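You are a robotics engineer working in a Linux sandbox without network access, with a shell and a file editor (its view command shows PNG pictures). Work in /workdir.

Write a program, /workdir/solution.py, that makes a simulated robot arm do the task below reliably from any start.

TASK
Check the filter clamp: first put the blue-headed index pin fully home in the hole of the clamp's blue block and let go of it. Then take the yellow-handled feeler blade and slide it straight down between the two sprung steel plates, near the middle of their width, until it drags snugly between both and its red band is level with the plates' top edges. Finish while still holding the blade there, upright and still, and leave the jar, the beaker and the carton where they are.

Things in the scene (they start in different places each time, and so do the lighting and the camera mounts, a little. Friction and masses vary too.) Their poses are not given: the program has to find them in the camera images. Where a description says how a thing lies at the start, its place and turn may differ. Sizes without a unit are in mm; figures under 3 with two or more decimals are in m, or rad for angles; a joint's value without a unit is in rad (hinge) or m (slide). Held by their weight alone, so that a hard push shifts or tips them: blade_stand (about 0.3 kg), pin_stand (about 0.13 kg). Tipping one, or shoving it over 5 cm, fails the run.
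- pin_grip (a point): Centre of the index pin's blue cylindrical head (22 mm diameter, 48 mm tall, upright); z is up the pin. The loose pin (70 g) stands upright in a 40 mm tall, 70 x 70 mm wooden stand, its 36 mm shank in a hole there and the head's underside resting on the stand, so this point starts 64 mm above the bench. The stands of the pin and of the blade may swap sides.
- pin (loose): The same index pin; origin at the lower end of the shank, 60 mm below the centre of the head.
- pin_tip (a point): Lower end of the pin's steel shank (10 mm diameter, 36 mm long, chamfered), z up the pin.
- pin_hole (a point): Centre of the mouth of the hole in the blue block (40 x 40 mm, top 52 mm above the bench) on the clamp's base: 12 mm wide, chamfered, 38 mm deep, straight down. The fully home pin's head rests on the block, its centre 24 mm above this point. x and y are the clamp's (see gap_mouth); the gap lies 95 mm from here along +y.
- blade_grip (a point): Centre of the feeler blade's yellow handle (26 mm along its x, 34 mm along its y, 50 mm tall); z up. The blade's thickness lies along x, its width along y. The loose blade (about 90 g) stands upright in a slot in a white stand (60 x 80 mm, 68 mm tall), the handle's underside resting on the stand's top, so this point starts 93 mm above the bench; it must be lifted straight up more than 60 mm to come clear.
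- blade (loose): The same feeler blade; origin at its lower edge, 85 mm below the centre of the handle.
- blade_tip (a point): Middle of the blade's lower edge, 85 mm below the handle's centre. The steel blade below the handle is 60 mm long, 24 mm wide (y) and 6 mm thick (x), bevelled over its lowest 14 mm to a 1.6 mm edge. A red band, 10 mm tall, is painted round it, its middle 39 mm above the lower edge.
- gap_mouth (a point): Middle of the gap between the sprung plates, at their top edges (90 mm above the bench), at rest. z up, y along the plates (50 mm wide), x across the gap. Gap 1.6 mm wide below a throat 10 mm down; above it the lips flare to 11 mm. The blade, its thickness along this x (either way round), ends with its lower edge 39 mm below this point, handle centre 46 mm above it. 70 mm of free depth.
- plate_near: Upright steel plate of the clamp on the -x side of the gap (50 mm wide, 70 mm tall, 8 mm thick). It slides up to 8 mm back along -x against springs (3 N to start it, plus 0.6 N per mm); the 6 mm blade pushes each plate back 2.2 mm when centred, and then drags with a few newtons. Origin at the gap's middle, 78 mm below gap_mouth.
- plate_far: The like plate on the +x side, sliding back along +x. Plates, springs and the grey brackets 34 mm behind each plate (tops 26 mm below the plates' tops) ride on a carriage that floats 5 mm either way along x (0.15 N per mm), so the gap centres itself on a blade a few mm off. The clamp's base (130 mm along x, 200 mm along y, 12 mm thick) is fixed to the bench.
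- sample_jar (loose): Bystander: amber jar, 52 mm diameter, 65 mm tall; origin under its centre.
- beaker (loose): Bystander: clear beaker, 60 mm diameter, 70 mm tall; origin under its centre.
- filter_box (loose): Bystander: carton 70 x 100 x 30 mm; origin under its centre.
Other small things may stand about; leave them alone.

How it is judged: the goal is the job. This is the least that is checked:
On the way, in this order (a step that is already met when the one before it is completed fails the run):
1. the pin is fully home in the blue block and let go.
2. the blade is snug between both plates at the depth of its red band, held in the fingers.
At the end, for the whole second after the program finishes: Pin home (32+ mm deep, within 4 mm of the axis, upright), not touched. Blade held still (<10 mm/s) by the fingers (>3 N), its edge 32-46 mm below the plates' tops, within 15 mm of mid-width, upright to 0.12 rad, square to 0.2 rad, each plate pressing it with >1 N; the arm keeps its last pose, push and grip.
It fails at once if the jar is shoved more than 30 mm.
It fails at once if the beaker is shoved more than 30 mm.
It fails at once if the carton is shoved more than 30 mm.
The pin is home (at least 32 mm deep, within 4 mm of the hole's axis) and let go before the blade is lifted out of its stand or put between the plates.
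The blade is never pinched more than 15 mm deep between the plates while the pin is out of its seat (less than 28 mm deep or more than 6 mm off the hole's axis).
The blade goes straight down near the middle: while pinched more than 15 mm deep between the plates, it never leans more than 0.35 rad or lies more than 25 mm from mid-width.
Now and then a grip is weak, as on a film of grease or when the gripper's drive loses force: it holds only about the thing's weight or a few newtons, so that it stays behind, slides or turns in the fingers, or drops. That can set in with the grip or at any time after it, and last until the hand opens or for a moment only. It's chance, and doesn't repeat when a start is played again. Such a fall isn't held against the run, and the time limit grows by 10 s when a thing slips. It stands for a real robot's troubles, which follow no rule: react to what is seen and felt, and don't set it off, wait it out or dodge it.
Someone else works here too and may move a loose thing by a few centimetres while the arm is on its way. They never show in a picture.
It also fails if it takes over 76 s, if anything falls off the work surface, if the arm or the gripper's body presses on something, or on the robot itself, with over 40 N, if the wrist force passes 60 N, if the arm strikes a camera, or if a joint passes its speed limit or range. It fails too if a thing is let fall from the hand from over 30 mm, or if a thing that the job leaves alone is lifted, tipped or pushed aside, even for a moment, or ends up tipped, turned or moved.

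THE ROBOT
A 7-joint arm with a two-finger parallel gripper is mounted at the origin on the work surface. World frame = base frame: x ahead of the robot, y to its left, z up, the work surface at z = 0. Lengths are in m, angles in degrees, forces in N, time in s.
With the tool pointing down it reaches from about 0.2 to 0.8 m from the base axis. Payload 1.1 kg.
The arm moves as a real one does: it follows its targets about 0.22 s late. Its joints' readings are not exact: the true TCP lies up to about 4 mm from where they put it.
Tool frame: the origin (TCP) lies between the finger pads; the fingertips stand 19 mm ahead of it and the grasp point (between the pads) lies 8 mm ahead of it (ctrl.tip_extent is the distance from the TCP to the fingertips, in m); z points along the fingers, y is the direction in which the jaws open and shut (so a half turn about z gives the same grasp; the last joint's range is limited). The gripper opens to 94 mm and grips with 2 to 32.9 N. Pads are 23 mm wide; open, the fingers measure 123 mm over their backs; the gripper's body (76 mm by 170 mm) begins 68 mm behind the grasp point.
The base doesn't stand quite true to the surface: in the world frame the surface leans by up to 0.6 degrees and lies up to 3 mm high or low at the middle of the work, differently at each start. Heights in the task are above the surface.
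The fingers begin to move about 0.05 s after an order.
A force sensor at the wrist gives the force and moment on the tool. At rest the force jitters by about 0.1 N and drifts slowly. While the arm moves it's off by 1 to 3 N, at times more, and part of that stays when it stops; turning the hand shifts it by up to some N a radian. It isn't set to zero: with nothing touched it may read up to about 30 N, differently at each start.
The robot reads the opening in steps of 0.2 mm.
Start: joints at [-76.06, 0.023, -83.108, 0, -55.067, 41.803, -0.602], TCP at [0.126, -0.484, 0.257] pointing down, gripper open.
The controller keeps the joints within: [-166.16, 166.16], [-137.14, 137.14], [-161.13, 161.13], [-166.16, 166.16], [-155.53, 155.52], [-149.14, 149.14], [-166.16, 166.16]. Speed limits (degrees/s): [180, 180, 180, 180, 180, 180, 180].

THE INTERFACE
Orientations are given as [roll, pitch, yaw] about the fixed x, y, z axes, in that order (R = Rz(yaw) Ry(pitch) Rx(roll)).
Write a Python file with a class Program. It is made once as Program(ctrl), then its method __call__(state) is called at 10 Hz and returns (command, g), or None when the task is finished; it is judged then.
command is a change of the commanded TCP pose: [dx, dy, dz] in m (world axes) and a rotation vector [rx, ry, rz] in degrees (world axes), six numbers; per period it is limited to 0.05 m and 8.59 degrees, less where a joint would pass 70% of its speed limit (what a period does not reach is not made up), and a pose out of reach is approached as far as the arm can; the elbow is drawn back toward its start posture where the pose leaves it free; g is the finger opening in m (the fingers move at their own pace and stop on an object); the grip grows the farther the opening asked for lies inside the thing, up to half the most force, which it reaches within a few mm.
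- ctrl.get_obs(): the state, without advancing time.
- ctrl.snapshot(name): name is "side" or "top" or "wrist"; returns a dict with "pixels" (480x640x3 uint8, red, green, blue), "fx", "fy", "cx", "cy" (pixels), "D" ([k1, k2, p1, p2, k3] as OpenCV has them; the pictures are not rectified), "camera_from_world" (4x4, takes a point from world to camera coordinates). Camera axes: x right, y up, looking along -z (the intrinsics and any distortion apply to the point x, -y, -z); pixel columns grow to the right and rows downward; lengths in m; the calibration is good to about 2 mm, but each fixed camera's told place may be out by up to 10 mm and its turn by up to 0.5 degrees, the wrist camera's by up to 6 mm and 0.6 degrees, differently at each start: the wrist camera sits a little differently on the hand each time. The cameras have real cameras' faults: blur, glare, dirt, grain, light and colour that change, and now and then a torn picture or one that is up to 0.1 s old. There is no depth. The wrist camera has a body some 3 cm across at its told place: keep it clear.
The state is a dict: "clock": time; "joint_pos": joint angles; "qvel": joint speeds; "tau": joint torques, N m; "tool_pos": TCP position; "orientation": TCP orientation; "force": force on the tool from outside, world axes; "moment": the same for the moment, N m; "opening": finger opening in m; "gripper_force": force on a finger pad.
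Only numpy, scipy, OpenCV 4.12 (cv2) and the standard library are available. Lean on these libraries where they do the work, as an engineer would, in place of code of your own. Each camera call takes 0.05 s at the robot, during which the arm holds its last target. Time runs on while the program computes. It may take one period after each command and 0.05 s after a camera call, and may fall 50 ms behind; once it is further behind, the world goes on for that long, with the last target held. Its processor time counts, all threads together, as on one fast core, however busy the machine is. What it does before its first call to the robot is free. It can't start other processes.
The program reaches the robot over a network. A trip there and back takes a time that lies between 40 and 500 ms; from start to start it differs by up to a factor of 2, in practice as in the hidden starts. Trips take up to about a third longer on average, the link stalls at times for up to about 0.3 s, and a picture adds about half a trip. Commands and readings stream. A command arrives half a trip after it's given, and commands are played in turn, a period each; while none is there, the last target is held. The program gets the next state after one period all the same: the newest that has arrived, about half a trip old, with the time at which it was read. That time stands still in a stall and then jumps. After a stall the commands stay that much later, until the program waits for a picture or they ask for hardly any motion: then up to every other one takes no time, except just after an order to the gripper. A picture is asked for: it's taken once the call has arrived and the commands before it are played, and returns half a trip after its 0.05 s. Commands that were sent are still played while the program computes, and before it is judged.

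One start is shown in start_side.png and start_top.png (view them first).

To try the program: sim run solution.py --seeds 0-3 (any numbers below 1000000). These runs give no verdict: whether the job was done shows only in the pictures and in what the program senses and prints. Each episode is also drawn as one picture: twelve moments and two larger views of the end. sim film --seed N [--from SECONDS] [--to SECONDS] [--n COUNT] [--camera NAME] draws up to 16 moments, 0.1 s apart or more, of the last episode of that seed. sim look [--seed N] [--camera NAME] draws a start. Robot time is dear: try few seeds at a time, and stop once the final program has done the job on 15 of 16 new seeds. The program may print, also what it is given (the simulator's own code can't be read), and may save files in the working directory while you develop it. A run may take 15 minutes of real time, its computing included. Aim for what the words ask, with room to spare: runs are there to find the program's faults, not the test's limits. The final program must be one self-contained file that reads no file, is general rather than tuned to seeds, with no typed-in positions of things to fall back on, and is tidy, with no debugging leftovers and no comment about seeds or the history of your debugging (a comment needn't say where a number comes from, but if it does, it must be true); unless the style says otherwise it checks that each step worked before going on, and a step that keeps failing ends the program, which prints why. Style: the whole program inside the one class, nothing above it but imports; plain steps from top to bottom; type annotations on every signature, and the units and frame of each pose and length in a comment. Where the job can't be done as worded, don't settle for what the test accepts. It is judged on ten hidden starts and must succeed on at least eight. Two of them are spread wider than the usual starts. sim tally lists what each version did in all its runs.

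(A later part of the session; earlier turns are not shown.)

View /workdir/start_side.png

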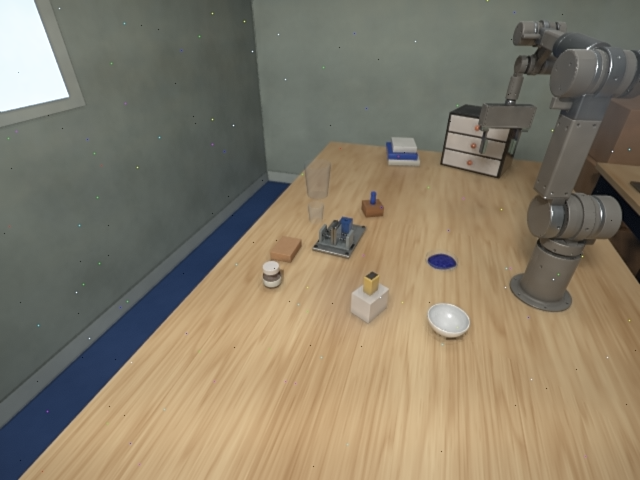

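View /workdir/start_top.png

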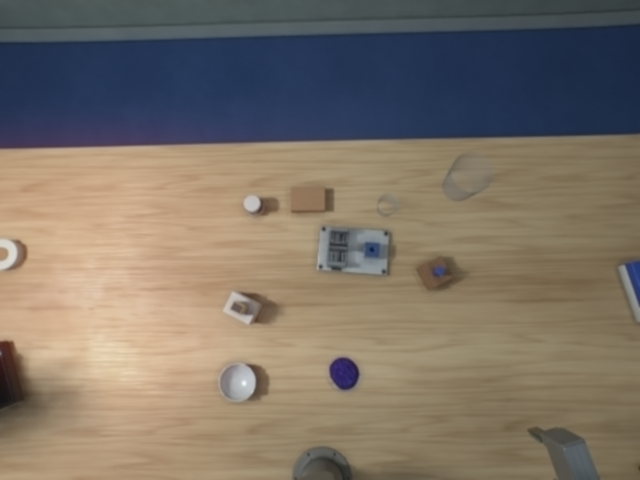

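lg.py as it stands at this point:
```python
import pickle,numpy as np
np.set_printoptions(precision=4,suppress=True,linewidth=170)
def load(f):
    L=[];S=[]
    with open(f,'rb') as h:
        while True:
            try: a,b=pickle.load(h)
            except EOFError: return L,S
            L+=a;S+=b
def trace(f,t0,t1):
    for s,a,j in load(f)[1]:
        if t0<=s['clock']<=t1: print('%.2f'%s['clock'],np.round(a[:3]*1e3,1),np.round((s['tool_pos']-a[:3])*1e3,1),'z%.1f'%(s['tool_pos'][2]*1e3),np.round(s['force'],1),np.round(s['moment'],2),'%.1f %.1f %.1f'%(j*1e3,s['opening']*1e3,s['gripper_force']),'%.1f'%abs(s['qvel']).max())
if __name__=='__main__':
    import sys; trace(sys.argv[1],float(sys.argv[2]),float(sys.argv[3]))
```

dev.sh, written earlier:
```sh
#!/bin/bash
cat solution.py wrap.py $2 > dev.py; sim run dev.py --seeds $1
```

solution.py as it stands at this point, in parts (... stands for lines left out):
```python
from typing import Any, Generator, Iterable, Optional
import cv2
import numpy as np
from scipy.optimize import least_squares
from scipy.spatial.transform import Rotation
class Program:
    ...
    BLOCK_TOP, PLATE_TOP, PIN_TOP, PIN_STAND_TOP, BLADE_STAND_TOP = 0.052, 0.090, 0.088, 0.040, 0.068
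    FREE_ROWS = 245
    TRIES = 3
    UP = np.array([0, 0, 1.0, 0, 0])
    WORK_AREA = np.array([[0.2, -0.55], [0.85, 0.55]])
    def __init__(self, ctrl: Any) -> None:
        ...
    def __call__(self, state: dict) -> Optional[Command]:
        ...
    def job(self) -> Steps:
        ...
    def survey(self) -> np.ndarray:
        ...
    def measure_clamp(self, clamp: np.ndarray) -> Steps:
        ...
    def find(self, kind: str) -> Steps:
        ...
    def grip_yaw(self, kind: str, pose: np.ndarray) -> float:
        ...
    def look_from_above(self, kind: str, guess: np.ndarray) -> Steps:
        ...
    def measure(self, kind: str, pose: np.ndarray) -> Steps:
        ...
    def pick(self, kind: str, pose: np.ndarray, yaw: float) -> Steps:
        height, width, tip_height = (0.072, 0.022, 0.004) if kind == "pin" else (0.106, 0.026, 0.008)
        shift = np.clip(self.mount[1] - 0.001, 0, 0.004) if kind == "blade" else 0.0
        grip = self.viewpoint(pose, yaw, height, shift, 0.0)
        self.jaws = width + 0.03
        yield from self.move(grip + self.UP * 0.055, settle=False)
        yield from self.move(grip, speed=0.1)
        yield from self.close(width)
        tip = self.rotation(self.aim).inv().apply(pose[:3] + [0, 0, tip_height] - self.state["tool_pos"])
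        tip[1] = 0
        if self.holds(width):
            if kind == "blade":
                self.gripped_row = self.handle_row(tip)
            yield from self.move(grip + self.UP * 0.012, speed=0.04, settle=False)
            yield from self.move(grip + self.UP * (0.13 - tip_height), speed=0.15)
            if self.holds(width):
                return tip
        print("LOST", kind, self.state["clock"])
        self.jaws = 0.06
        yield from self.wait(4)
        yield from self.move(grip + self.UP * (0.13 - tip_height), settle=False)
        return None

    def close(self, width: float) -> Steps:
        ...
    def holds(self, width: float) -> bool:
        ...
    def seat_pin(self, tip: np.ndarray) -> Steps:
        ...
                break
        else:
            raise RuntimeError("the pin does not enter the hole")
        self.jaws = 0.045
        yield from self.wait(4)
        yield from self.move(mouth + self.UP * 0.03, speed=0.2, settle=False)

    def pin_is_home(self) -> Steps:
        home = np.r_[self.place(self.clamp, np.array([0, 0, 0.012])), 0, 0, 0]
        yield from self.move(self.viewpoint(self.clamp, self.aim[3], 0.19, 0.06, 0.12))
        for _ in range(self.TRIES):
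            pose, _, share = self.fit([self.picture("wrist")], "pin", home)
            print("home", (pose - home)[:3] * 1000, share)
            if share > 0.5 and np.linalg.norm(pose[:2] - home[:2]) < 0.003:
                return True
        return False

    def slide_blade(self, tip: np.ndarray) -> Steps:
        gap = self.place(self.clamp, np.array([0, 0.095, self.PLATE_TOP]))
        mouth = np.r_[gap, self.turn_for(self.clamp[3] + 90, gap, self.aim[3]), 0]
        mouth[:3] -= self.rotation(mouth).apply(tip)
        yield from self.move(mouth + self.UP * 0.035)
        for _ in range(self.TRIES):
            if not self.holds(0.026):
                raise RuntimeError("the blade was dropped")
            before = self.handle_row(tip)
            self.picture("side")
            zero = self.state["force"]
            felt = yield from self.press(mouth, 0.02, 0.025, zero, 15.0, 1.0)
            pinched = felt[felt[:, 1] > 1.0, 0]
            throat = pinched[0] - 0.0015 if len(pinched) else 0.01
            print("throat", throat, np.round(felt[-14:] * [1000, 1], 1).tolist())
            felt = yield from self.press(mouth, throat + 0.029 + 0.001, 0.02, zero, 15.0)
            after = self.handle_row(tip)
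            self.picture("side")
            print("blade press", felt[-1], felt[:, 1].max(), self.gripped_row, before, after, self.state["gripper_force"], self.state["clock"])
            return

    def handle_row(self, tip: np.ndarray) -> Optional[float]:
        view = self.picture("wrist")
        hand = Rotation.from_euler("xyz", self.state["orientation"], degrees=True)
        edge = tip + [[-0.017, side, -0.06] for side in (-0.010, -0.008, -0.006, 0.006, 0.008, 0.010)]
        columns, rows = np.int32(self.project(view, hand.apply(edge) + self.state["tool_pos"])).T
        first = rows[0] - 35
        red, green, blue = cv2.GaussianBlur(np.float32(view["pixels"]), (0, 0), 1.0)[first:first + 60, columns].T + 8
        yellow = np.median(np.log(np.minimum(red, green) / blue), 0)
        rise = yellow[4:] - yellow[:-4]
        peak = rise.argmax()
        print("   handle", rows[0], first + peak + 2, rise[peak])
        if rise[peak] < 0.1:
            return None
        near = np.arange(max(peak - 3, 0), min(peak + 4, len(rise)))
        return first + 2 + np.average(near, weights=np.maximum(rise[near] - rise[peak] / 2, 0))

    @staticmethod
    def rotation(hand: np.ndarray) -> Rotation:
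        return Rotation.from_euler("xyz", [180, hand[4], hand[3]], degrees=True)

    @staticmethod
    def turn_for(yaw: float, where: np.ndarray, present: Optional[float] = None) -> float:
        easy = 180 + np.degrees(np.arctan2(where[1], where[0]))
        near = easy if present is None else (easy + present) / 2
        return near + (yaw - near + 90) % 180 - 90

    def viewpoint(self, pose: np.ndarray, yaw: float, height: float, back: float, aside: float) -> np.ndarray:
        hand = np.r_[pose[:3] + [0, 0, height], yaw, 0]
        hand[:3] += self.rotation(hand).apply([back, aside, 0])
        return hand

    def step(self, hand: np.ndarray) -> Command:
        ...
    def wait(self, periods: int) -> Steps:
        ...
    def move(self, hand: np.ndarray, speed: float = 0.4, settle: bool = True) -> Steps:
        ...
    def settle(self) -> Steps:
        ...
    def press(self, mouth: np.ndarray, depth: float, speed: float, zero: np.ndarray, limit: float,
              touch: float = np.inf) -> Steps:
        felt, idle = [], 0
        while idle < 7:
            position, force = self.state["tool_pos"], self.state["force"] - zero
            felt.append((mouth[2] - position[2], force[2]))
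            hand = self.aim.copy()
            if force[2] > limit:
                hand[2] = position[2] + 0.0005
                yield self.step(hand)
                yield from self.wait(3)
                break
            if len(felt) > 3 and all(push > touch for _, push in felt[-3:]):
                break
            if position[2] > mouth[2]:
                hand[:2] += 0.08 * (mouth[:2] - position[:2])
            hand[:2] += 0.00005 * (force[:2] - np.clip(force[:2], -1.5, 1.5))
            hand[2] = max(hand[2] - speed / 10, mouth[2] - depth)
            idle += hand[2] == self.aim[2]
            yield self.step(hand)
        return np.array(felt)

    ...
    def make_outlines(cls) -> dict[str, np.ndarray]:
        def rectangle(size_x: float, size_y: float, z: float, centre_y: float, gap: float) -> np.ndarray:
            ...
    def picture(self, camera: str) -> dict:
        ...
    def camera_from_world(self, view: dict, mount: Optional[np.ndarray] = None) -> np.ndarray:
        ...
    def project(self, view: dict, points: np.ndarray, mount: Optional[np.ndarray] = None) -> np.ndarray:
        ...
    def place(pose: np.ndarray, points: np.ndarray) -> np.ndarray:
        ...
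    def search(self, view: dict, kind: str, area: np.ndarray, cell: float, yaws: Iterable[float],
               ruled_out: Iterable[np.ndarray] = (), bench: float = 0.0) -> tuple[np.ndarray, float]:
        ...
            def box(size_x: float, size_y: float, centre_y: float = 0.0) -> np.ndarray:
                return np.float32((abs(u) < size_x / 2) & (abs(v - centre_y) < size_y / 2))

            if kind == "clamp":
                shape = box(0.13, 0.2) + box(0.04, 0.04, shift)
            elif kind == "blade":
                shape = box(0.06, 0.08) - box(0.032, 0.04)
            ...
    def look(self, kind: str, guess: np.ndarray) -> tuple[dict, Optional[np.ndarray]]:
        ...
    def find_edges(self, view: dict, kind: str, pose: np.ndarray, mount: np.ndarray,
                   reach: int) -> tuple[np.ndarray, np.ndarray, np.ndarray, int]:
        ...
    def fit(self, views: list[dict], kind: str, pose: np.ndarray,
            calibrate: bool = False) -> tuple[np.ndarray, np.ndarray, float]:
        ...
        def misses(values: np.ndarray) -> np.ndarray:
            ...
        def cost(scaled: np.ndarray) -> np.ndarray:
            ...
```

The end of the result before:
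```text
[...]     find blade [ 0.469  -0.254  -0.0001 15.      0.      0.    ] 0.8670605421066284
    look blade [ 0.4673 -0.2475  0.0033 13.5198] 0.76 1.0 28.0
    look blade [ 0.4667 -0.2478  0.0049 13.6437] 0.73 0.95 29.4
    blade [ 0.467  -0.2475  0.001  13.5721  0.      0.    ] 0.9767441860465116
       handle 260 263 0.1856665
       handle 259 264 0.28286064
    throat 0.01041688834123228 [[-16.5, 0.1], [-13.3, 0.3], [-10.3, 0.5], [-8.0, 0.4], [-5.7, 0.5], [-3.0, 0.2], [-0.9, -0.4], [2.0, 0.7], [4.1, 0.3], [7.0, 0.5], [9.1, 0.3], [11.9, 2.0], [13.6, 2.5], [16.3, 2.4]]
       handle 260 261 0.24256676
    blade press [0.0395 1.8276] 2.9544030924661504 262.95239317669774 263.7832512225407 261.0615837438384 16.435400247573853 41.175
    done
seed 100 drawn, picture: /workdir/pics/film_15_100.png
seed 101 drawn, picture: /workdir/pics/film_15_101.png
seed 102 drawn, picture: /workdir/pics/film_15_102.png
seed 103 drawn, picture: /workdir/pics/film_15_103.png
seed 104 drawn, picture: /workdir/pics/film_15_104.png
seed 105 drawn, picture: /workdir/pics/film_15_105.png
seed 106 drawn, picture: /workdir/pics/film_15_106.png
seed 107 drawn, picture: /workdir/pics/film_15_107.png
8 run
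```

```bash
cd /workdir; python3 lg.py d/r_181515.pkl 13 16.2; echo;  python3 lg.py d/r_182130.pkl 12.5 23.2 | awk 'NR%3==0'; python3 - <<'E'
from lg import *; import cv2
rows=[]
for f in (181515,181521,181516,182130):
    L,S=load(f'd/r_{f}.pkl'); W=[l for l in L if l[0]=='wrist']
    rows.append(np.hstack([cv2.resize(l[1]['pixels'][200:296,230:358,::-1],(448,336),interpolation=cv2.INTER_CUBIC) for l in W[-3:]]+[cv2.resize(W[-6][1]['pixels'][:,:,::-1],(448,336))]))
cv2.imwrite('m.png',np.vstack(rows))
E
```

View /workdir/m.png

```text
13.07 [442.8 275.8  72.5] [ 0.1 -0.4  8.7] z81.2 [ 4.8 -3.9 -1.1] [-0.02 -0.01  0.03] 52.0 52.1 0.0 4.1
13.15 [442.8 275.8  72.5] [-0.  -0.5  4.7] z77.2 [ 5.  -4.  -0.8] [-0.02 -0.01  0.03] 52.0 52.1 0.0 2.4
13.27 [442.8 275.8  72.5] [ 0.1 -0.4  2.3] z74.7 [ 4.8 -3.9 -0.3] [-0.02 -0.01  0.03] 52.0 52.1 0.0 1.1
13.37 [442.8 275.8  72.5] [ 0.2 -0.4  1.6] z74.1 [ 4.8 -4.1 -0.4] [-0.02 -0.02  0.03] 12.0 52.1 0.0 0.5
13.47 [442.8 275.8  72.5] [ 0.3 -0.3  1.4] z73.8 [ 4.9 -4.  -0.7] [-0.02 -0.01  0.03] 12.0 52.1 0.0 0.2
13.57 [442.8 275.8  72.5] [ 0.2 -0.4  1.2] z73.6 [ 4.7 -3.9 -0.5] [-0.02 -0.01  0.03] 12.0 52.1 0.0 0.1
13.67 [442.8 275.8  72.5] [ 0.2 -0.4  1. ] z73.5 [ 4.9 -3.9 -0.5] [-0.02 -0.02  0.03] 12.0 51.7 0.0 0.1
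13.77 [442.8 275.8  72.5] [ 0.1 -0.4  0.9] z73.4 [ 4.8 -3.8 -0.4] [-0.02 -0.02  0.03] 12.0 37.8 0.0 0.1
13.86 [442.8 275.8  72.5] [ 0.2 -0.4  0.9] z73.4 [ 5.  -4.6 -0.3] [-0.07 -0.03  0.02] 12.0 20.7 17.8 0.8
13.97 [442.8 275.8  73.8] [ 0.2 -0.4 -0.4] z73.4 [ 4.7 -4.  -0.5] [-0.03 -0.01  0.03] 12.0 20.5 16.4 0.1
14.07 [442.8 275.8  76.5] [ 0.2 -0.4 -3.1] z73.4 [ 4.9 -3.5 -0.4] [ 0.05 -0.01  0.02] 12.0 20.7 12.3 0.1
14.17 [442.8 275.8  80.5] [ 0.2 -0.4 -7.1] z73.4 [ 4.9 -3.7 -0.4] [ 0.02 -0.02  0.03] 12.0 20.9 5.2 0.1
14.27 [442.8 275.8  83.1] [ 0.2 -0.4 -9.8] z73.4 [ 4.8 -3.7 -0.4] [ 0.02 -0.02  0.02] 12.0 20.9 5.1 0.1
14.38 [442.8 275.8  84.5] [  0.2  -0.4 -11.1] z73.4 [ 4.9 -3.6 -0.4] [ 0.03 -0.02  0.02] 12.0 20.9 5.1 0.1
14.47 [442.8 275.8  89.2] [  0.2  -0.4 -15.9] z73.4 [ 4.9 -3.6 -0.3] [ 0.03 -0.01  0.02] 12.0 20.9 5.1 0.1
14.57 [442.8 275.8  98.7] [ -0.   -0.5 -25.4] z73.4 [ 5.2 -3.5 -0.6] [ 0.03 -0.05  0.02] 12.0 20.9 5.1 2.6
14.67 [442.8 275.8 113. ] [ -1.6  -1.5 -39.6] z73.3 [ 5.2 -3.2 -1.1] [ 0.09 -0.07  0.02] 12.0 20.9 5.1 2.8
14.77 [442.8 275.8 127.2] [ -2.9  -2.2 -51.5] z75.7 [ 4.5 -3.8 -1. ] [ 0.03 -0.01  0.03] 12.0 20.9 5.1 2.6
14.86 [442.8 275.8 141.5] [ -1.9  -1.6 -61.3] z80.2 [ 4.7 -4.2 -1.2] [-0.04 -0.02  0.02] 12.0 20.9 5.1 3.3
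14.97 [442.8 275.8 155.7] [ -1.   -1.1 -69. ] z86.8 [ 4.8 -4.8 -1.9] [-0.04 -0.01  0.02] 12.0 20.9 5.1 4.4
15.05 [442.8 275.8 170. ] [ -0.7  -0.9 -76.2] z93.8 [ 5.7 -4.2 -1.3] [-0.04 -0.01  0.02] 12.0 20.7 5.1 6.7
15.17 [442.8 275.8 184.2] [ -0.2  -0.6 -76.8] z107.4 [ 4.9 -4.3 -2.2] [-0.04 -0.    0.02] 12.0 19.7 4.8 9.0
15.27 [442.8 275.8 193.7] [  0.4  -0.2 -72.5] z121.2 [ 4.5 -3.5 -1.2] [-0.02 -0.02  0.03] 12.0 12.9 0.0 10.1
15.37 [442.8 275.8 198.5] [  0.6  -0.2 -63.2] z135.3 [ 4.6 -4.8  0.2] [-0.02 -0.01  0.02] 12.0 12.1 0.0 10.6
15.47 [442.8 275.8 198.5] [  0.5  -0.2 -49.2] z149.3 [ 4.  -4.5 -1.6] [-0.01 -0.02  0.03] 12.0 12.1 0.0 11.2
15.56 [442.8 275.8 198.5] [  0.5  -0.2 -36.3] z162.1 [ 4.6 -4.3 -0. ] [-0.02 -0.02  0.02] 12.0 12.1 0.0 11.8
15.66 [442.8 275.8 198.5] [  0.6  -0.2 -22.7] z175.7 [ 5.5 -3.8 -1. ] [-0.02 -0.01  0.03] 12.0 12.1 0.0 11.1
15.77 [442.8 275.8 198.5] [  0.7  -0.1 -10.8] z187.6 [ 5.1 -3.9 -0.9] [-0.02 -0.02  0.03] 12.0 12.1 0.0 7.9
15.87 [442.8 275.8 198.5] [ 0.6 -0.2 -4.1] z194.4 [ 5.2 -4.  -0.5] [-0.02 -0.01  0.02] 12.0 12.1 0.0 4.1
15.94 [442.8 275.8 198.5] [ 0.4 -0.3 -1.8] z196.7 [ 4.9 -3.8 -0.4] [-0.02 -0.01  0.02] 12.0 12.1 0.0 2.2
16.05 [442.8 275.8 198.5] [ 0.1 -0.5 -0.5] z198.0 [ 4.9 -3.9 -0.6] [-0.01 -0.02  0.02] 60.0 12.1 0.0 0.8
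16.17 [442.8 275.8 198.5] [-0.1 -0.5  0. ] z198.5 [ 4.8 -4.1 -1. ] [-0.02 -0.01  0.02] 60.0 12.1 0.0 0.4

12.88 [537.8 166.4  72.8] [ 0.3 -0.7  1.7] z74.5 [-1.4 -0.1  2.9] [0.06 0.1  0.03] 12.0 52.1 0.0 0.7
13.19 [537.8 166.4  72.8] [ 0.3 -0.7  1.1] z73.8 [-1.3 -0.3  3. ] [0.06 0.1  0.03] 12.0 39.4 0.0 0.1
13.49 [537.8 166.4  76.8] [ 0.3 -0.7 -3. ] z73.7 [-1.4 -0.3  3.8] [0.05 0.11 0.04] 12.0 20.5 16.4 0.1
13.79 [537.8 166.4  84.8] [  0.3  -0.7 -11. ] z73.7 [-1.5 -0.3  4. ] [0.05 0.11 0.04] 12.0 20.5 16.4 0.2
14.08 [537.8 166.4 113.3] [ -3.3  -1.8 -38.3] z74.9 [-1.5 -0.5  1.7] [0.07 0.08 0.04] 12.0 20.5 16.4 2.6
14.39 [537.8 166.4 156. ] [ -0.9  -1.  -61.4] z94.6 [-1.7  0.1  1.6] [0.04 0.14 0.03] 12.0 20.5 16.5 6.9
14.68 [537.8 166.4 194. ] [  0.5  -0.2 -60.9] z133.1 [-2.1 -0.1  3.2] [0.06 0.09 0.03] 12.0 20.5 16.5 10.4
14.98 [537.8 166.4 198.8] [  0.5  -0.1 -23.8] z175.0 [-1.2 -0.7  2.8] [0.05 0.08 0.03] 12.0 20.5 16.4 10.9
15.29 [537.8 166.4 198.8] [ 0.3 -0.2 -1.4] z197.3 [-1.2 -0.1  2.7] [0.05 0.09 0.03] 12.0 20.5 16.5 1.9
15.58 [523.7  96.9 198.8] [14.  69.2  0.3] z199.0 [-1.1 -0.5  2.1] [0.06 0.09 0.04] 12.0 20.5 16.4 0.2
15.89 [502.6  -7.4 198.8] [ 32.3 147.9   4.4] z203.1 [-0.5  0.7  1.7] [0.12 0.09 0.03] 12.0 20.5 16.5 21.8
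16.19 [488.5 -77.  198.8] [ 28.7 126.1   4.6] z203.4 [-1.4  0.4  1.2] [0.05 0.1  0.03] 12.0 20.5 16.4 36.8
16.48 [488.5 -77.  161.2] [10.1 35.5 42.2] z203.4 [-2.1 -0.7  1.9] [-0.01  0.11  0.03] 12.0 20.5 16.5 28.3
16.78 [488.5 -77.  142.4] [ 0.2  1.8 47.5] z189.8 [-1.7  0.3  2.6] [0.05 0.13 0.03] 12.0 20.5 16.5 12.1
17.08 [488.5 -77.  142.4] [-0.7 -0.1  9.2] z151.5 [-1.9  0.   1.4] [0.05 0.11 0.03] 12.0 20.5 16.4 5.7
17.38 [488.5 -76.9 139.9] [ 0.2 -0.6  4.3] z144.2 [-1.3 -0.3  2.3] [0.06 0.1  0.03] 12.0 20.5 16.5 0.5
17.69 [488.4 -76.8 132.4] [ 0.3 -0.3 10.7] z143.1 [-1.3 -0.4  2.3] [0.06 0.1  0.04] 12.0 20.5 16.5 0.8
17.99 [488.4 -76.8 124.9] [ 0.1 -0.4 12.2] z137.1 [-1.5 -0.4  2.1] [0.06 0.11 0.05] 12.0 20.5 16.5 1.9
18.27 [488.4 -76.7 118.4] [ 0.1 -0.4 12.7] z131.1 [-1.2 -0.4  2.1] [0.06 0.1  0.03] 12.0 20.5 16.4 1.7
18.59 [488.4 -76.7 118.4] [ 0.1 -0.4  4.9] z123.3 [-1.2 -0.5  2.4] [0.07 0.1  0.04] 12.0 20.5 16.5 1.8
18.88 [488.4 -76.7 118.4] [ 0.  -0.4  1.2] z119.6 [-1.2 -0.1  2.4] [0.06 0.1  0.03] 12.0 20.5 16.5 0.3
19.18 [488.4 -76.7 110.4] [ 0.1 -0.4  8.9] z119.3 [-1.4 -0.2  2.4] [0.06 0.1  0.03] 12.0 20.5 16.5 0.1
19.48 [488.4 -76.7  98.4] [ 0.3 -0.5 19.7] z118.1 [-1.3 -0.5  2. ] [0.05 0.1  0.04] 12.0 20.5 16.5 1.7
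19.78 [488.4 -76.7  90.4] [ 0.1 -0.4 17.1] z107.5 [-1.5  0.2  2. ] [0.09 0.06 0.03] 12.0 20.5 16.4 2.8
20.09 [488.4 -76.7  90.4] [ 0.  -0.4  5. ] z95.4 [-0.9 -0.2  2.4] [0.08 0.05 0.04] 12.0 20.5 16.4 2.3
20.39 [488.4 -76.7  90.4] [-0.  -0.4  1.1] z91.5 [-1.4 -0.3  2.3] [0.06 0.1  0.04] 12.0 20.5 16.5 0.2
20.69 [488.4 -76.7  88. ] [ 0.1 -0.4  3.3] z91.3 [-1.3 -0.4  2.2] [0.06 0.1  0.04] 12.0 20.5 16.5 0.1
20.97 [488.4 -76.7  85.6] [ 0.1 -0.4  4.9] z90.5 [-1.3 -0.3  2.3] [0.05 0.1  0.04] 12.0 20.5 16.4 0.5
21.29 [488.4 -76.7  83.2] [ 0.1 -0.8  4.9] z88.0 [-1.1 -0.   2.4] [0.12 0.06 0.04] 12.0 20.5 16.5 0.6
21.58 [488.4 -76.7  81.4] [-0.  -0.7  4.5] z85.9 [-1.5  0.   5.1] [0.13 0.16 0.04] 12.0 20.5 16.5 0.5
21.88 [488.4 -76.7  81.4] [ 0.4 -0.8  2.3] z83.6 [-1.   0.1  5.1] [0.13 0.09 0.04] 12.0 20.5 16.4 0.6
22.19 [488.4 -76.7  81.4] [ 0.2 -0.8  1. ] z82.4 [-0.9 -0.7  5.1] [-0.    0.08  0.04] 12.0 20.5 16.4 0.2
22.49 [488.4 -76.7  81.4] [ 0.1 -0.8  0.9] z82.3 [-0.9 -0.8  5.1] [-0.03  0.06  0.04] 45.0 20.5 16.5 0.2
22.67 [488.4 -76.7  87.3] [-0.2 -0.7 -5.4] z81.9 [-1.4 -0.4  3.1] [0.06 0.11 0.04] 45.0 28.7 0.0 0.5
23.09 [488.5 -76.9 134.6] [ -0.5  -0.5 -52.9] z81.8 [-1.3 -0.4  3.2] [0.06 0.1  0.04] 45.0 45.0 0.0 0.1
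```

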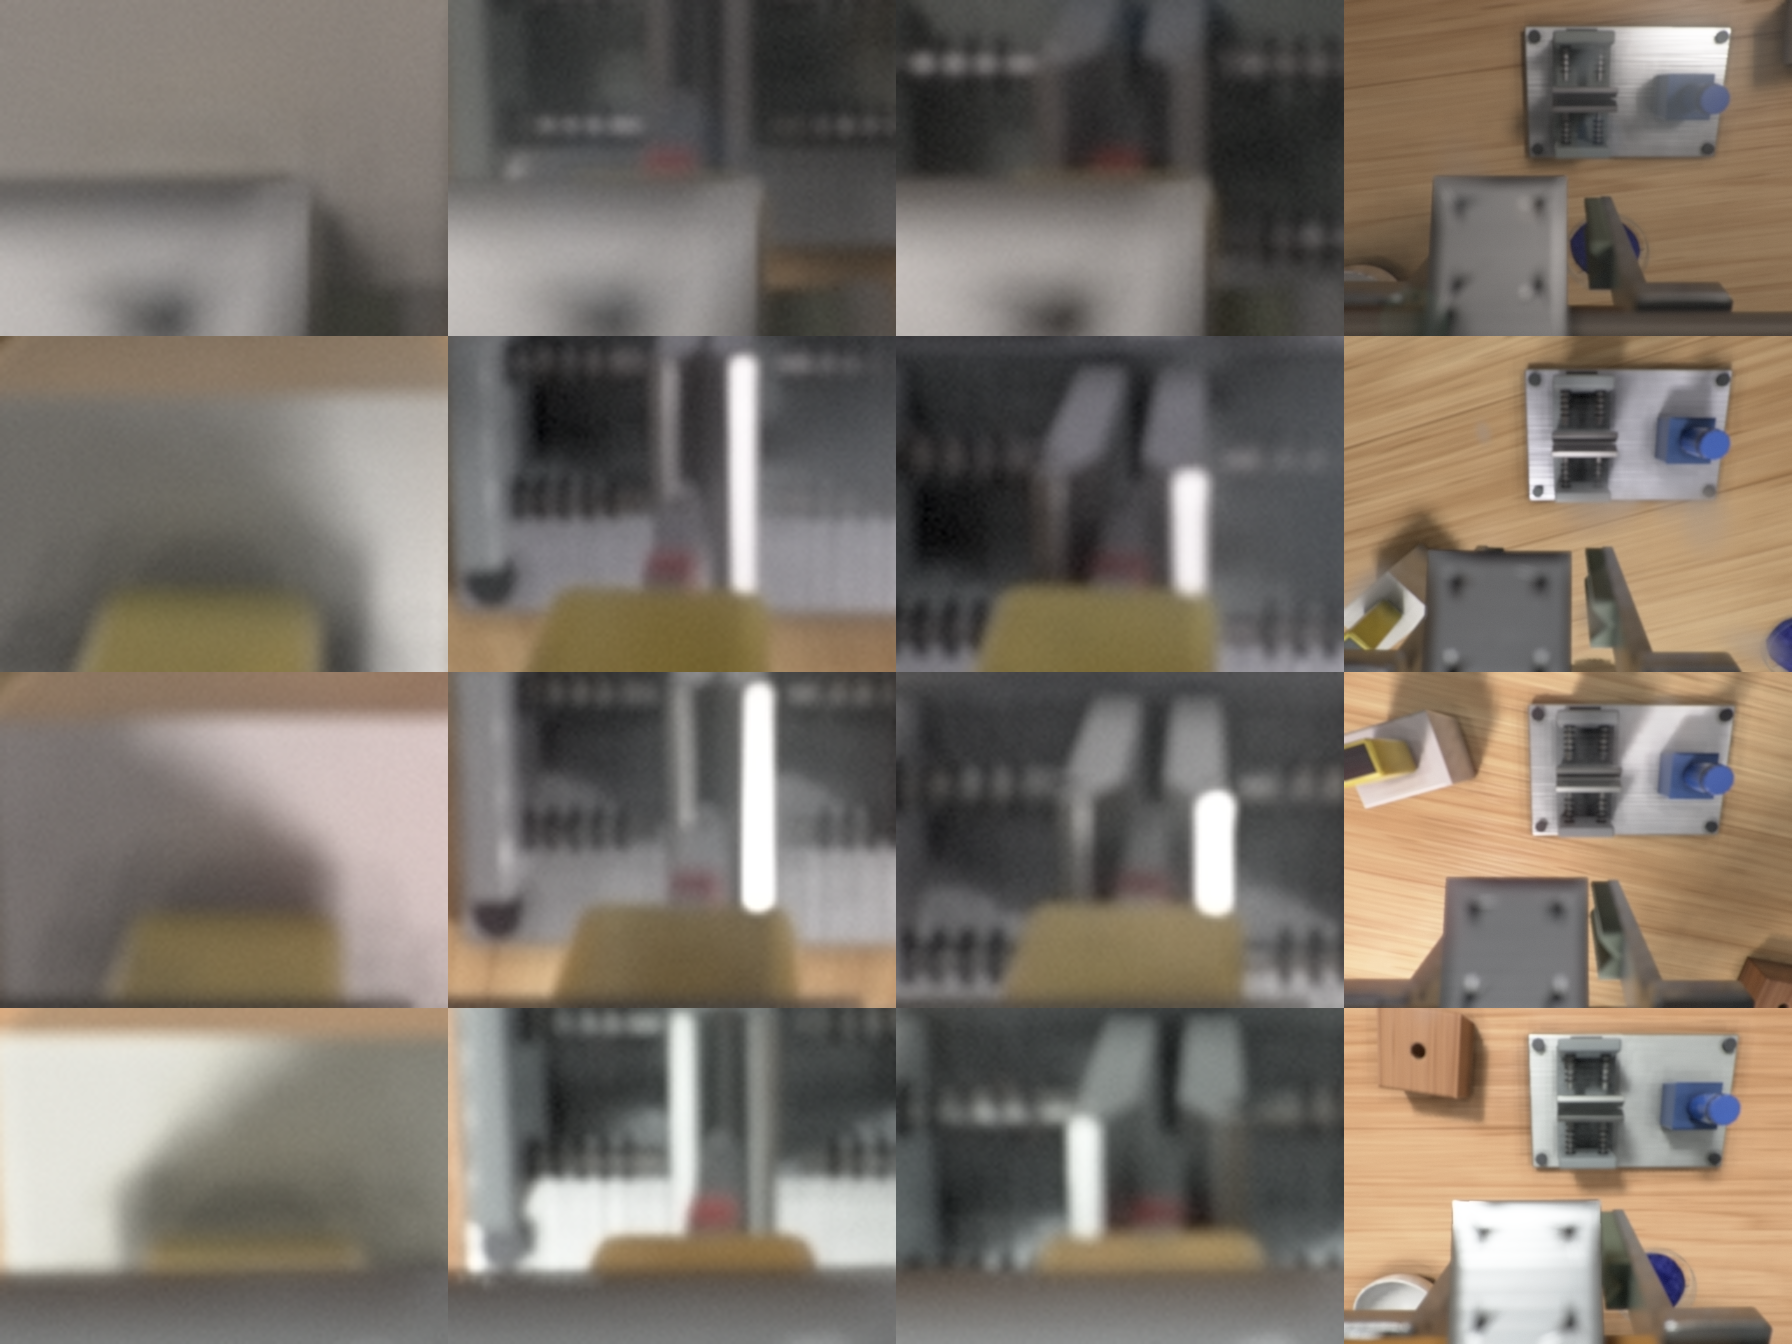

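```bash
cd /workdir; cat > t3.py <<'E'
from lg import *; import cv2,glob
def band(px,col,row):
    im=cv2.GaussianBlur(np.float32(px),(0,0),1.2)[row-35:row+25,col-14:col+15]
    r,g,b=cv2.split(im)
    red=(r-1.0*g-np.maximum(g-b,0)*1.5)
    prof=np.sort(red,1)[:,-7:].mean(1); 
    prof-=np.median(prof[:15]); pk=prof.argmax()
    i=pk
    while i>0 and prof[i]>prof[pk]/2: i-=1
    return row-35+i+(prof[pk]/2-prof[i])/(prof[i+1]-prof[i]),prof[pk],prof[:15].max()
for f in sorted(glob.glob('d/r_*')):
    L,S=load(f); W=[l for l in L if l[0]=='wrist']
    print(f,[np.round(band(l[1]['pixels'],292,255),1) for l in W[-2:]])
E
python3 t3.py; python3 - <<'E'
from lg import *; import cv2,glob
ims=[]
for f in sorted(glob.glob('d/r_*')):
    L,S=load(f); W=[l for l in L if l[0]=='wrist']
    ims.append(np.vstack([cv2.resize(l[1]['pixels'][225:285,272:312,::-1],None,fx=4,fy=4,interpolation=cv2.INTER_CUBIC) for l in W[-2:]]))
cv2.imwrite('m.png',np.hstack(ims))
E
```

View /workdir/m.png

```text
d/r_178850.pkl [array([247.7,  19.7,   1.2]), array([248.7,  14.9,   0.9])]
d/r_178851.pkl [array([252.1,  47.4,   0.4]), array([251.9,  46. ,   0.6])]
d/r_178852.pkl [array([246.2,  24.7,   0.3]), array([248.5,  19.2,   2.4])]
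d/r_181515.pkl [array([241.4,  23.8,   0.4]), array([240.9,  19.3,   0.3])]
d/r_181516.pkl [array([255.6,  21.8,   0.4]), array([256.1,  15.7,   0.1])]
d/r_181517.pkl [array([257.7,  50.1,   0.9]), array([257.5,  45. ,   1.3])]
d/r_181521.pkl [array([260.4,  23.7,   0.4]), array([260.6,  17.9,   0.4])]
d/r_182113.pkl [array([256.6,  13.6,   0.1]), array([257.2,  15.6,   0.5])]
d/r_182130.pkl [array([253.4,  43.7,   1. ]), array([253.4,  31.1,   0.8])]
d/r_182152.pkl [array([252.3,  21.6,   0.2]), array([253. ,  14.4,   0.2])]
d/r_182378.pkl [array([251.7,  21.4,   0.5]), array([251.9,  14.5,   0.4])]
```

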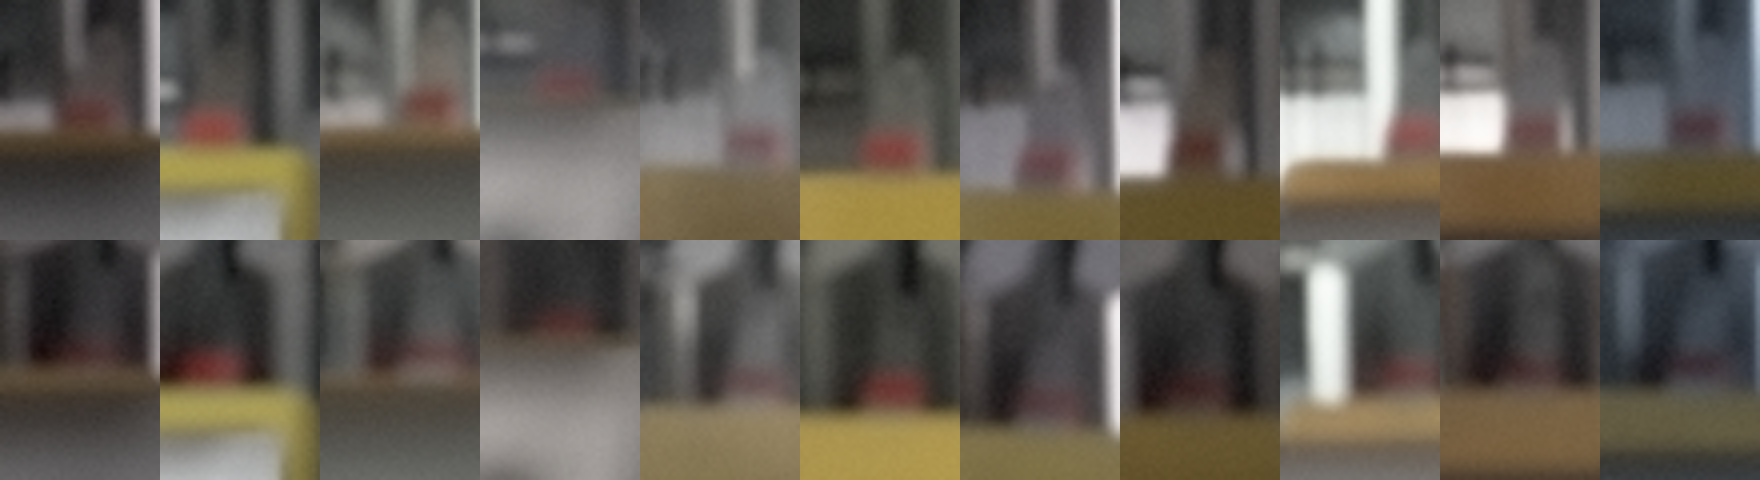

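```bash
cd /workdir; python3 - <<'E'
s=open('solution.py').read()
a=s.index('    def pin_is_home'); b=s.index('    @staticmethod\n    def rotation')
s=s[:a]+'''    def pin_is_home(self) -> Steps:
        yield from self.move(self.viewpoint(self.clamp, self.aim[3], 0.19, 0.06, 0.11))
        for _ in range(self.TRIES):
            view = self.picture("wrist")
            home = self.fit([view], "clamp", self.clamp)[0] + [0, 0, 0.012, 0, 0, 0]
            pose, _, share = self.fit([view], "pin", home)
            print("home", (pose - home)[:3] * 1000, share)
            if share > 0.5 and np.linalg.norm(pose[:2] - home[:2]) < 0.0035:
                return True
        return False

    def slide_blade(self, tip: np.ndarray) -> Steps:
        gap = self.place(self.clamp, np.array([0, 0.095, self.PLATE_TOP]))
        mouth = np.r_[gap, self.turn_for(self.clamp[3] + 90, gap, self.aim[3]), 0]
        mouth[:3] -= self.rotation(mouth).apply(tip)
        yield from self.move(mouth + self.UP * 0.035)
        for _ in range(self.TRIES):
            if not self.holds(0.026):
                raise RuntimeError("the blade was dropped")
            before = self.blade_slide(tip)
            zero = self.state["force"]
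            felt = yield from self.press(mouth, 0.022, 0.03, zero, 15.0, 1.2)
            throat = felt[-4:-2, 0].mean() if min(felt[-3:, 1]) > 1.2 else 0.01
            print("throat", throat, np.round(felt[-6:] * [1000, 1], 1).tolist())
            felt = yield from self.press(mouth, throat + 0.030, 0.02, zero, 15.0)
            after = self.blade_slide(tip)
            print("blade press", felt[-1], felt[:, 1].max(), before, after, self.state["gripper_force"], self.state["clock"])
            if felt[-1, 1] > 15.0:
                raise RuntimeError("the blade is blocked")
            if None not in (before, after) and abs(after - before) < 0.004 and self.state["gripper_force"] > 10:
                return
            print("REGRIP")
            self.jaws = 0.036
            yield from self.wait(4)
            yield from self.move(mouth - self.UP * 0.012, speed=0.06)
            yield from self.move(self.aim + self.UP * np.clip(self.blade_slide(tip) or 0.0, -0.03, 0.0), speed=0.06)
            yield from self.close(0.026)
            yield from self.move(mouth + self.UP * 0.015, speed=0.06)
        raise RuntimeError("the blade keeps sliding in the fingers")

    def blade_slide(self, tip: np.ndarray) -> Optional[float]:
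        view = self.picture("wrist")
        hand = Rotation.from_euler("xyz", self.state["orientation"], degrees=True)
        slides = np.arange(-0.04, 0.02, 0.0005)
        across = np.arange(-0.006, 0.0061, 0.0005)
        edge = tip + np.stack(np.broadcast_arrays(-0.012, across, -0.034 - slides[:, None]), -1)
        pixels = np.float32(self.project(view, edge @ hand.as_matrix().T + self.state["tool_pos"]))
        colour = cv2.GaussianBlur(np.float32(view["pixels"]), (0, 0), 1.2)
        red, green, blue = cv2.split(cv2.remap(colour, pixels, None, cv2.INTER_LINEAR))
        redness = np.sort(red - green - 1.5 * np.maximum(green - blue, 0))[:, -7:].mean(1)
        redness -= np.percentile(redness[:60], 25)
        peak = redness.argmax()
        pale = np.flatnonzero(redness[:peak] < redness[peak] / 2)
        print("   band", redness[peak])
        return slides[pale[-1]] if redness[peak] > 6 and len(pale) else None

'''+s[b:]
s=s.replace('''            if kind == "blade":
                self.gripped_row = self.handle_row(tip)
''','')
s=s.replace('''        felt, idle = [], 0
''','''        felt, idle, clock = [], 0, None
''').replace('''            felt.append((mouth[2] - position[2], force[2]))
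''','''            if self.state["clock"] != clock:
                clock = self.state["clock"]
                felt.append((mouth[2] - position[2], force[2]))
''')
open('solution.py','w').write(s)
E
./dev.sh 108-119 > o.txt; grep -vE "look|survey" o.txt
```

```text
seed 108: ran (41.58 s, 0.07 s of it while the program computed)
  peaks (forces smoothed over 0.04 s; joint_speed as a share of its limit): {'wrist_N': 8.87, 'joint_speed': 0.52}
  printed:
    LOG d/r_184207.pkl
    clamp [ 0.4903 -0.1006 -0.0003 -5.7665 -0.7936  0.5506] [ 0.0015 -0.0041 -0.0015 -0.1072 -0.045  -0.009 ] 1.0
    find pin [ 0.588   0.321  -0.0003  0.      0.      0.    ] 0.8598728775978088
    pin [0.5871 0.3283 0.0004 0.     0.     0.    ] 1.0
    pin press [0.0387 6.5852] [-2.4322  0.254   9.1486] 23.4917
    home [ 0.728   0.5407 -0.8899] 0.75
    find blade [ 0.4    -0.242  -0.0003 15.      0.      0.    ] 0.8481756448745728
    blade [ 0.3986 -0.2374 -0.0021 10.2192  0.      0.    ] 1.0
       band 25.977955
    throat 0.012154602747563317 [[5.6, 0.4], [8.1, 0.7], [11.1, 1.2], [13.2, 2.9], [16.7, 2.9], [19.3, 2.9]]
       band 15.826117
    blade press [0.0412 1.7727] 3.3571369095480286 -0.0004999999999999657 -0.001999999999999967 16.40848696231842 39.8917
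    done
seed 109: ran (43.01 s, 0.08 s of it while the program computed)
  peaks (forces smoothed over 0.04 s; joint_speed as a share of its limit): {'wrist_N': 12.84, 'joint_speed': 0.44}
  printed:
    LOG d/r_184206.pkl
    clamp [ 0.6324 -0.0982  0.0012 -6.5149 -0.0582 -0.7548] [ 0.0067  0.0001  0.0019  0.059  -0.4087 -0.0874] 1.0
    find pin [ 0.621  -0.279   0.0012  0.      0.      0.    ] 0.89055997133255
    pin [ 0.6243 -0.2678  0.0024  0.      0.      0.    ] 0.9574468085106383
    pin press [0.0366 6.3288] [-5.4189 -1.2268 12.4036] 23.8333
    home [ 0.3952 -0.5218 -1.4335] 0.7894736842105263
    find blade [0.538  0.184  0.0012 0.     0.     0.    ] 0.8718704581260681
    blade [ 0.5434  0.198  -0.0003 -7.6341  0.      0.    ] 1.0
       band 21.616304
    throat 0.008625803345263097 [[-0.5, 0.1], [3.8, 0.3], [7.6, -0.3], [9.7, 1.6], [12.0, 2.1], [14.1, 2.3]]
       band 17.552021
    blade press [0.0376 1.228 ] 2.897015465451774 0.0010000000000000356 3.469446951953614e-17 16.41471415758133 41.0833
    done
seed 110: ran (39.95 s, 0.14 s of it while the program computed)
  peaks (forces smoothed over 0.04 s; joint_speed as a share of its limit): {'wrist_N': 14.66, 'joint_speed': 0.58}
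  printed:
    LOG d/r_184200.pkl
    clamp [ 0.647   0.0566  0.0003 -0.4036 -0.5792 -0.5749] [ 0.0016 -0.0042 -0.0007  0.0417 -0.0897 -0.0219] 1.0
    find pin [ 0.465  -0.168   0.0003  0.      0.      0.    ] 0.9228004813194275
    pin [ 0.4812 -0.1702  0.0004  0.      0.      0.    ] 1.0
    pin press [0.0334 8.8476] [-4.7337 -0.4491 14.3942] 22.5833
    home [ 0.1245 -0.9325 -1.0219] 0.8
    find blade [ 0.391   0.229   0.0003 30.      0.      0.    ] 0.8732042908668518
    blade [ 0.4072  0.2318  0.0039 27.0988  0.      0.    ] 1.0
       band 57.15638
    throat 0.002963918338526661 [[-4.7, -0.0], [-1.5, -0.5], [1.5, 0.2], [4.4, 2.1], [6.7, 2.3], [9.1, 2.5]]
       band 50.86152
    blade press [0.032  1.5232] 2.750650099304428 -0.0034999999999999684 -0.002999999999999968 16.396983861923218 38.3417
    done
seed 111: ran (39.58 s, 0.07 s of it while the program computed)
  peaks (forces smoothed over 0.04 s; joint_speed as a share of its limit): {'wrist_N': 11.25, 'joint_speed': 0.52}
  printed:
    LOG d/r_184199.pkl
    clamp [ 0.6181 -0.1685  0.0009  5.6258 -0.2224 -0.4259] [ 0.0026 -0.0032  0.0003  0.1252  0.003   0.0163] 1.0
    find pin [ 0.453  -0.291   0.0009  0.      0.      0.    ] 0.9106860756874084
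    pin [ 0.4542 -0.2812  0.0016  0.      0.      0.    ] 0.9795918367346939
    pin press [0.0356 6.1067] [-2.4463  0.9589 11.8499] 21.65
    home [ 1.1133 -1.0583 -1.5079] 0.6842105263157895
    find blade [ 0.463   0.286   0.0009 30.      0.      0.    ] 0.8293059468269348
    blade [ 0.4625  0.2968  0.0031 25.4635  0.      0.    ] 1.0
       band 68.1818
    throat 0.005981829757253906 [[-2.0, 0.2], [1.5, -0.4], [4.7, 0.1], [7.2, 2.4], [9.6, 2.5], [12.9, 2.3]]
       band 59.633343
    blade press [0.035  1.7027] 4.376823255218154 -0.004499999999999969 -0.0024999999999999675 16.441974341869354 37.9833
    done
seed 112: ran (43.23 s, 0.08 s of it while the program computed)
  peaks (forces smoothed over 0.04 s; joint_speed as a share of its limit): {'wrist_N': 11.35, 'joint_speed': 0.45}
  printed:
    LOG d/r_184749.pkl
    clamp [  0.5643  -0.0585  -0.0005 -16.6952  -0.3732  -0.0392] [ 0.0044  0.     -0.0007  0.0247 -0.1002 -0.0157] 0.9973753280839895
    find pin [ 0.393  -0.159  -0.0005  0.      0.      0.    ] 0.932691752910614
    pin [ 0.3914 -0.1699 -0.0029  0.      0.      0.    ] 1.0
    pin press [0.0374 8.4369] [-3.1085  0.8733 11.3114] 23.5833
    home [ 0.2258 -0.9309 -1.2132] 1.0
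    find blade [ 0.556   0.232  -0.0005  0.      0.      0.    ] 0.8154171109199524
    blade [ 0.5576  0.2215 -0.0012  2.4672  0.      0.    ] 0.9941860465116279
       band 40.65341
    throat 0.010679744826167903 [[2.3, -0.0], [6.1, -0.0], [9.5, 0.1], [11.8, 2.7], [14.6, 2.6], [17.9, 2.2]]
       band 36.727036
    blade press [0.0395 1.2141] 2.749523058245643 3.469446951953614e-17 -0.0024999999999999675 16.448427736759186 41.3833
    done
seed 113: ran (51.88 s, 0.11 s of it while the program computed)
  peaks (forces smoothed over 0.04 s; joint_speed as a share of its limit): {'wrist_N': 2.82, 'joint_speed': 0.68}
  printed:
    LOG d/r_184772.pkl
    clamp [ 0.4314 -0.0228  0.0017  3.2566  0.2367  0.5323] [ 0.0012  0.0036  0.0037 -0.0469 -0.5395 -0.1578] 1.0
    find pin [0.429  0.246  0.0017 0.     0.     0.    ] 0.9249504804611206
    pin [ 0.4188  0.2432 -0.0003  0.      0.      0.    ] 1.0
    pin press [0.0401 1.8897] [ 0.079  -0.0428  1.8649] 22.5917
    home [ 0.4463  0.2506 -1.8938] 0.9
    find blade [ 0.451  -0.164   0.0017  0.      0.      0.    ] 0.845191478729248
    blade [ 0.4412 -0.171   0.0008 -6.6025  0.      0.    ] 1.0
       band 11.433121
    throat 0.011359687173312594 [[4.0, -0.4], [7.3, -0.4], [10.0, 0.1], [12.7, 2.2], [15.5, 2.5], [18.3, 2.5]]
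       band 3.0119438
    blade press [0.0404 1.5553] 4.479490213336541 -0.00549999999999997 None 16.45107328891754 39.9083
    REGRIP
       band 21.174297
       band 20.858322
    throat -0.015617836633403007 [[-15.7, 0.1], [-15.7, 0.1], [-15.7, 0.4], [-15.5, 2.9], [-14.8, 3.1], [-6.2, 3.0]]
       band 19.990753
    blade press [0.0132 2.1688] 3.3908578395709976 -0.0395 None 16.45002454519272 46.225
    REGRIP
       band 31.87738
    Stopped: the blade was dropped
seed 114: ran (42.03 s, 0.07 s of it while the program computed)
  peaks (forces smoothed over 0.04 s; joint_speed as a share of its limit): {'wrist_N': 17.23, 'joint_speed': 0.45}
  printed:
    LOG d/r_184778.pkl
    clamp [ 0.4647  0.0043 -0.0031  6.6834 -0.3674 -0.027 ] [ 0.0016 -0.0012 -0.005  -0.0161 -0.041   0.0008] 0.9947643979057592
    find pin [ 0.606  -0.177  -0.0031  0.      0.      0.    ] 0.9008930325508118
    pin [ 0.614  -0.1682 -0.0002  0.      0.      0.    ] 1.0
    pin press [0.0356 5.0143] [-4.4065  0.7942 17.4629] 22.925
    home [ 0.6713  0.1908 -0.4133] 0.9473684210526315
    find blade [  0.547    0.229   -0.0031 -15.       0.       0.    ] 0.8335015773773193
    blade [  0.5555   0.2407  -0.0016 -21.0955   0.       0.    ] 1.0
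       band 37.19683
    throat 0.008739033680748673 [[2.3, -0.2], [5.3, 0.0], [7.2, -0.0], [10.2, 2.0], [13.1, 2.7], [16.4, 2.8]]
       band 39.805363
    blade press [0.0377 1.6387] 2.986377814026282 0.0010000000000000356 -0.0009999999999999662 16.448728144168854 40.2417
    done
seed 115: ran (41.61 s, 0.14 s of it while the program computed)
  peaks (forces smoothed over 0.04 s; joint_speed as a share of its limit): {'wrist_N': 2.78, 'joint_speed': 0.6}
  printed:
    LOG d/r_184817.pkl
    clamp [ 0.6296 -0.1202 -0.0011 10.4734 -0.0236  0.2902] [ 0.0017  0.0016 -0.0009  0.2791  0.0501  0.0311] 0.9423558897243107
    find pin [ 0.402   0.195  -0.0011  0.      0.      0.    ] 0.9021742343902588
    pin [ 0.4061  0.1943 -0.0061  0.      0.      0.    ] 1.0
    pin press [ 0.0401 -0.311 ] [-0.0441  0.028  -0.156 ] 23.0917
    home [ 0.2982 -0.226  -1.7214] 0.9473684210526315
    find blade [ 0.388  -0.299  -0.0011  0.      0.      0.    ] 0.8206202983856201
    blade [ 0.3914 -0.3052 -0.0018 -5.0653  0.      0.    ] 1.0
       band 29.506485
    throat 0.012858111196580924 [[5.6, 0.0], [8.8, 0.8], [11.1, -0.1], [14.7, 2.3], [17.1, 2.5], [19.2, 2.3]]
       band 24.765926
    blade press [0.0419 1.9492] 3.597375908756215 -0.0009999999999999662 -0.0014999999999999666 16.449601650238037 39.9333
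    done
seed 116: ran (40.81 s, 0.23 s of it while the program computed)
  peaks (forces smoothed over 0.04 s; joint_speed as a share of its limit): {'wrist_N': 11.27, 'joint_speed': 0.62}
  printed:
    LOG d/r_185330.pkl
    clamp [ 0.4738 -0.0402 -0.0004 14.758  -0.0418  0.1123] [-0.0015  0.0037  0.0006  0.1701 -0.1813 -0.0689] 1.0
    find pin [ 0.552   0.258  -0.0004  0.      0.      0.    ] 0.910260796546936
    pin [ 0.5574  0.2512 -0.0005  0.      0.      0.    ] 0.782608695652174
    pin press [0.0374 5.1258] [-2.6677  0.3601 11.8685] 22.2583
    home [ 0.6688 -0.7126 -2.0865] 0.9
    find blade [ 0.427  -0.206  -0.0004  0.      0.      0.    ] 0.817002534866333
    blade [ 0.43   -0.2179  0.0029  2.7637  0.      0.    ] 0.9593023255813954
       band 27.183527
    throat 0.006877711197157174 [[-0.8, 0.4], [2.7, 0.6], [5.4, 0.3], [8.4, 2.4], [10.7, 2.3], [14.1, 3.0]]
       band 18.693983
    blade press [0.0359 2.0333] 4.238745564459377 -0.0009999999999999662 -0.002999999999999968 16.42390877008438 39.125
    done
seed 117: ran (49.22 s)
  peaks (forces smoothed over 0.04 s; joint_speed as a share of its limit): {'wrist_N': 13.85, 'joint_speed': 0.57}
  printed:
    LOG d/r_185334.pkl
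    clamp [ 0.5317 -0.111  -0.0022 -5.2492  0.0899  0.3975] [ 0.0014  0.0022 -0.0026 -0.0213 -0.2994 -0.087 ] 1.0
    find pin [ 0.615   0.198  -0.0022  0.      0.      0.    ] 0.8915807604789734
    pin [0.6198 0.1894 0.0001 0.     0.     0.    ] 1.0
    LOST pin 15.7833
    pin [0.6177 0.1887 0.0001 0.     0.     0.    ] 1.0
    pin press [0.0362 7.0223] [-3.4549  1.0539 14.1792] 30.6333
    home [ 0.7366 -0.9504 -1.7487] 1.0
    find blade [  0.415   -0.254   -0.0022 -15.       0.       0.    ] 0.8627550601959229
    blade [ 0.4211 -0.2657 -0.0009 -8.6798  0.      0.    ] 1.0
       band 35.83641
    throat 0.007612320180063428 [[0.7, 0.3], [2.6, 0.8], [6.1, -0.1], [9.2, 2.1], [11.7, 2.1], [14.7, 2.2]]
       band 30.659885
    blade press [0.0366 1.3088] 2.818182698694102 -0.0014999999999999666 -0.0024999999999999675 16.447674930095673 47.525
    done
seed 118: ran (43.37 s, 0.15 s of it while the program computed)
  peaks (forces smoothed over 0.04 s; joint_speed as a share of its limit): {'wrist_N': 12.61, 'joint_speed': 0.63}
  printed:
    LOG d/r_185348.pkl
    clamp [  0.468   -0.0801  -0.0022 -10.5325  -0.2756   0.1132] [-0.0004  0.0013 -0.0029 -0.4108 -0.2198 -0.0729] 1.0
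    find pin [ 0.612   0.156  -0.0022  0.      0.      0.    ] 0.9014014005661011
    pin [ 0.6166  0.1532 -0.002   0.      0.      0.    ] 0.6956521739130435
    MOVED [ 0.6166  0.1532 -0.002   0.      0.      0.    ]
    pin [ 0.6166  0.1531 -0.0015  0.      0.      0.    ] 0.8723404255319149
    pin press [0.0374 7.0789] [-3.2165  0.9057 12.6238] 25.0833
    home [ 0.4944 -0.5949 -1.2443] 0.7894736842105263
    find blade [ 0.61   -0.269  -0.0022  0.      0.      0.    ] 0.8145252466201782
    blade [ 0.6135 -0.2756  0.0005  2.9713  0.      0.    ] 0.9709302325581395
       band 25.215113
    throat 0.005242000798084373 [[-1.5, 0.2], [1.3, -0.1], [3.7, 1.0], [6.8, 2.2], [9.5, 2.6], [12.9, 2.5]]
       band 23.47377
    blade press [0.0343 1.8658] 3.1039892406910754 -0.00499999999999997 -0.005999999999999971 16.450925767421722 41.725
    done
seed 119: ran (42.96 s, 0.06 s of it while the program computed)
  peaks (forces smoothed over 0.04 s; joint_speed as a share of its limit): {'wrist_N': 9.35, 'joint_speed': 0.44}
  printed:
    LOG d/r_185557.pkl
    clamp [  0.6585  -0.058    0.0007 -13.041   -0.0374   0.2557] [ 0.003  -0.0052 -0.0003 -0.5776 -0.2606 -0.0648] 1.0
    find pin [ 0.54   -0.189   0.0007  0.      0.      0.    ] 0.9260914921760559
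    pin [ 0.5401 -0.2009 -0.0017  0.      0.      0.    ] 0.9024390243902439
    pin press [0.0374 9.1264] [-2.871   0.0777  9.3542] 24.0917
    home [-0.0235  0.2802 -0.9622] 0.7894736842105263
    find blade [  0.556    0.16     0.0007 -45.       0.       0.    ] 0.8675487637519836
    blade [  0.5564   0.1483  -0.0001 -39.5264   0.       0.    ] 0.9457364341085271
       band 22.633793
    throat 0.01111238712392569 [[4.8, -0.3], [8.1, 0.1], [9.8, 0.3], [12.4, 2.3], [16.2, 1.9], [18.8, 1.8]]
       band 33.39377
    blade press [0.0401 1.6475] 2.9847459115663835 3.469446951953614e-17 -0.0004999999999999657 16.444737911224365 41.1917
    done
seed 108 drawn, picture: /workdir/pics/film_27_108.png
seed 109 drawn, picture: /workdir/pics/film_27_109.png
seed 110 drawn, picture: /workdir/pics/film_27_110.png
seed 111 drawn, picture: /workdir/pics/film_27_111.png
seed 112 drawn, picture: /workdir/pics/film_27_112.png
seed 113 drawn, picture: /workdir/pics/film_27_113.png
seed 114 drawn, picture: /workdir/pics/film_27_114.png
seed 115 drawn, picture: /workdir/pics/film_27_115.png
seed 116 drawn, picture: /workdir/pics/film_27_116.png
seed 117 drawn, picture: /workdir/pics/film_27_117.png
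seed 118 drawn, picture: /workdir/pics/film_27_118.png
seed 119 drawn, picture: /workdir/pics/film_27_119.png
12 run
```

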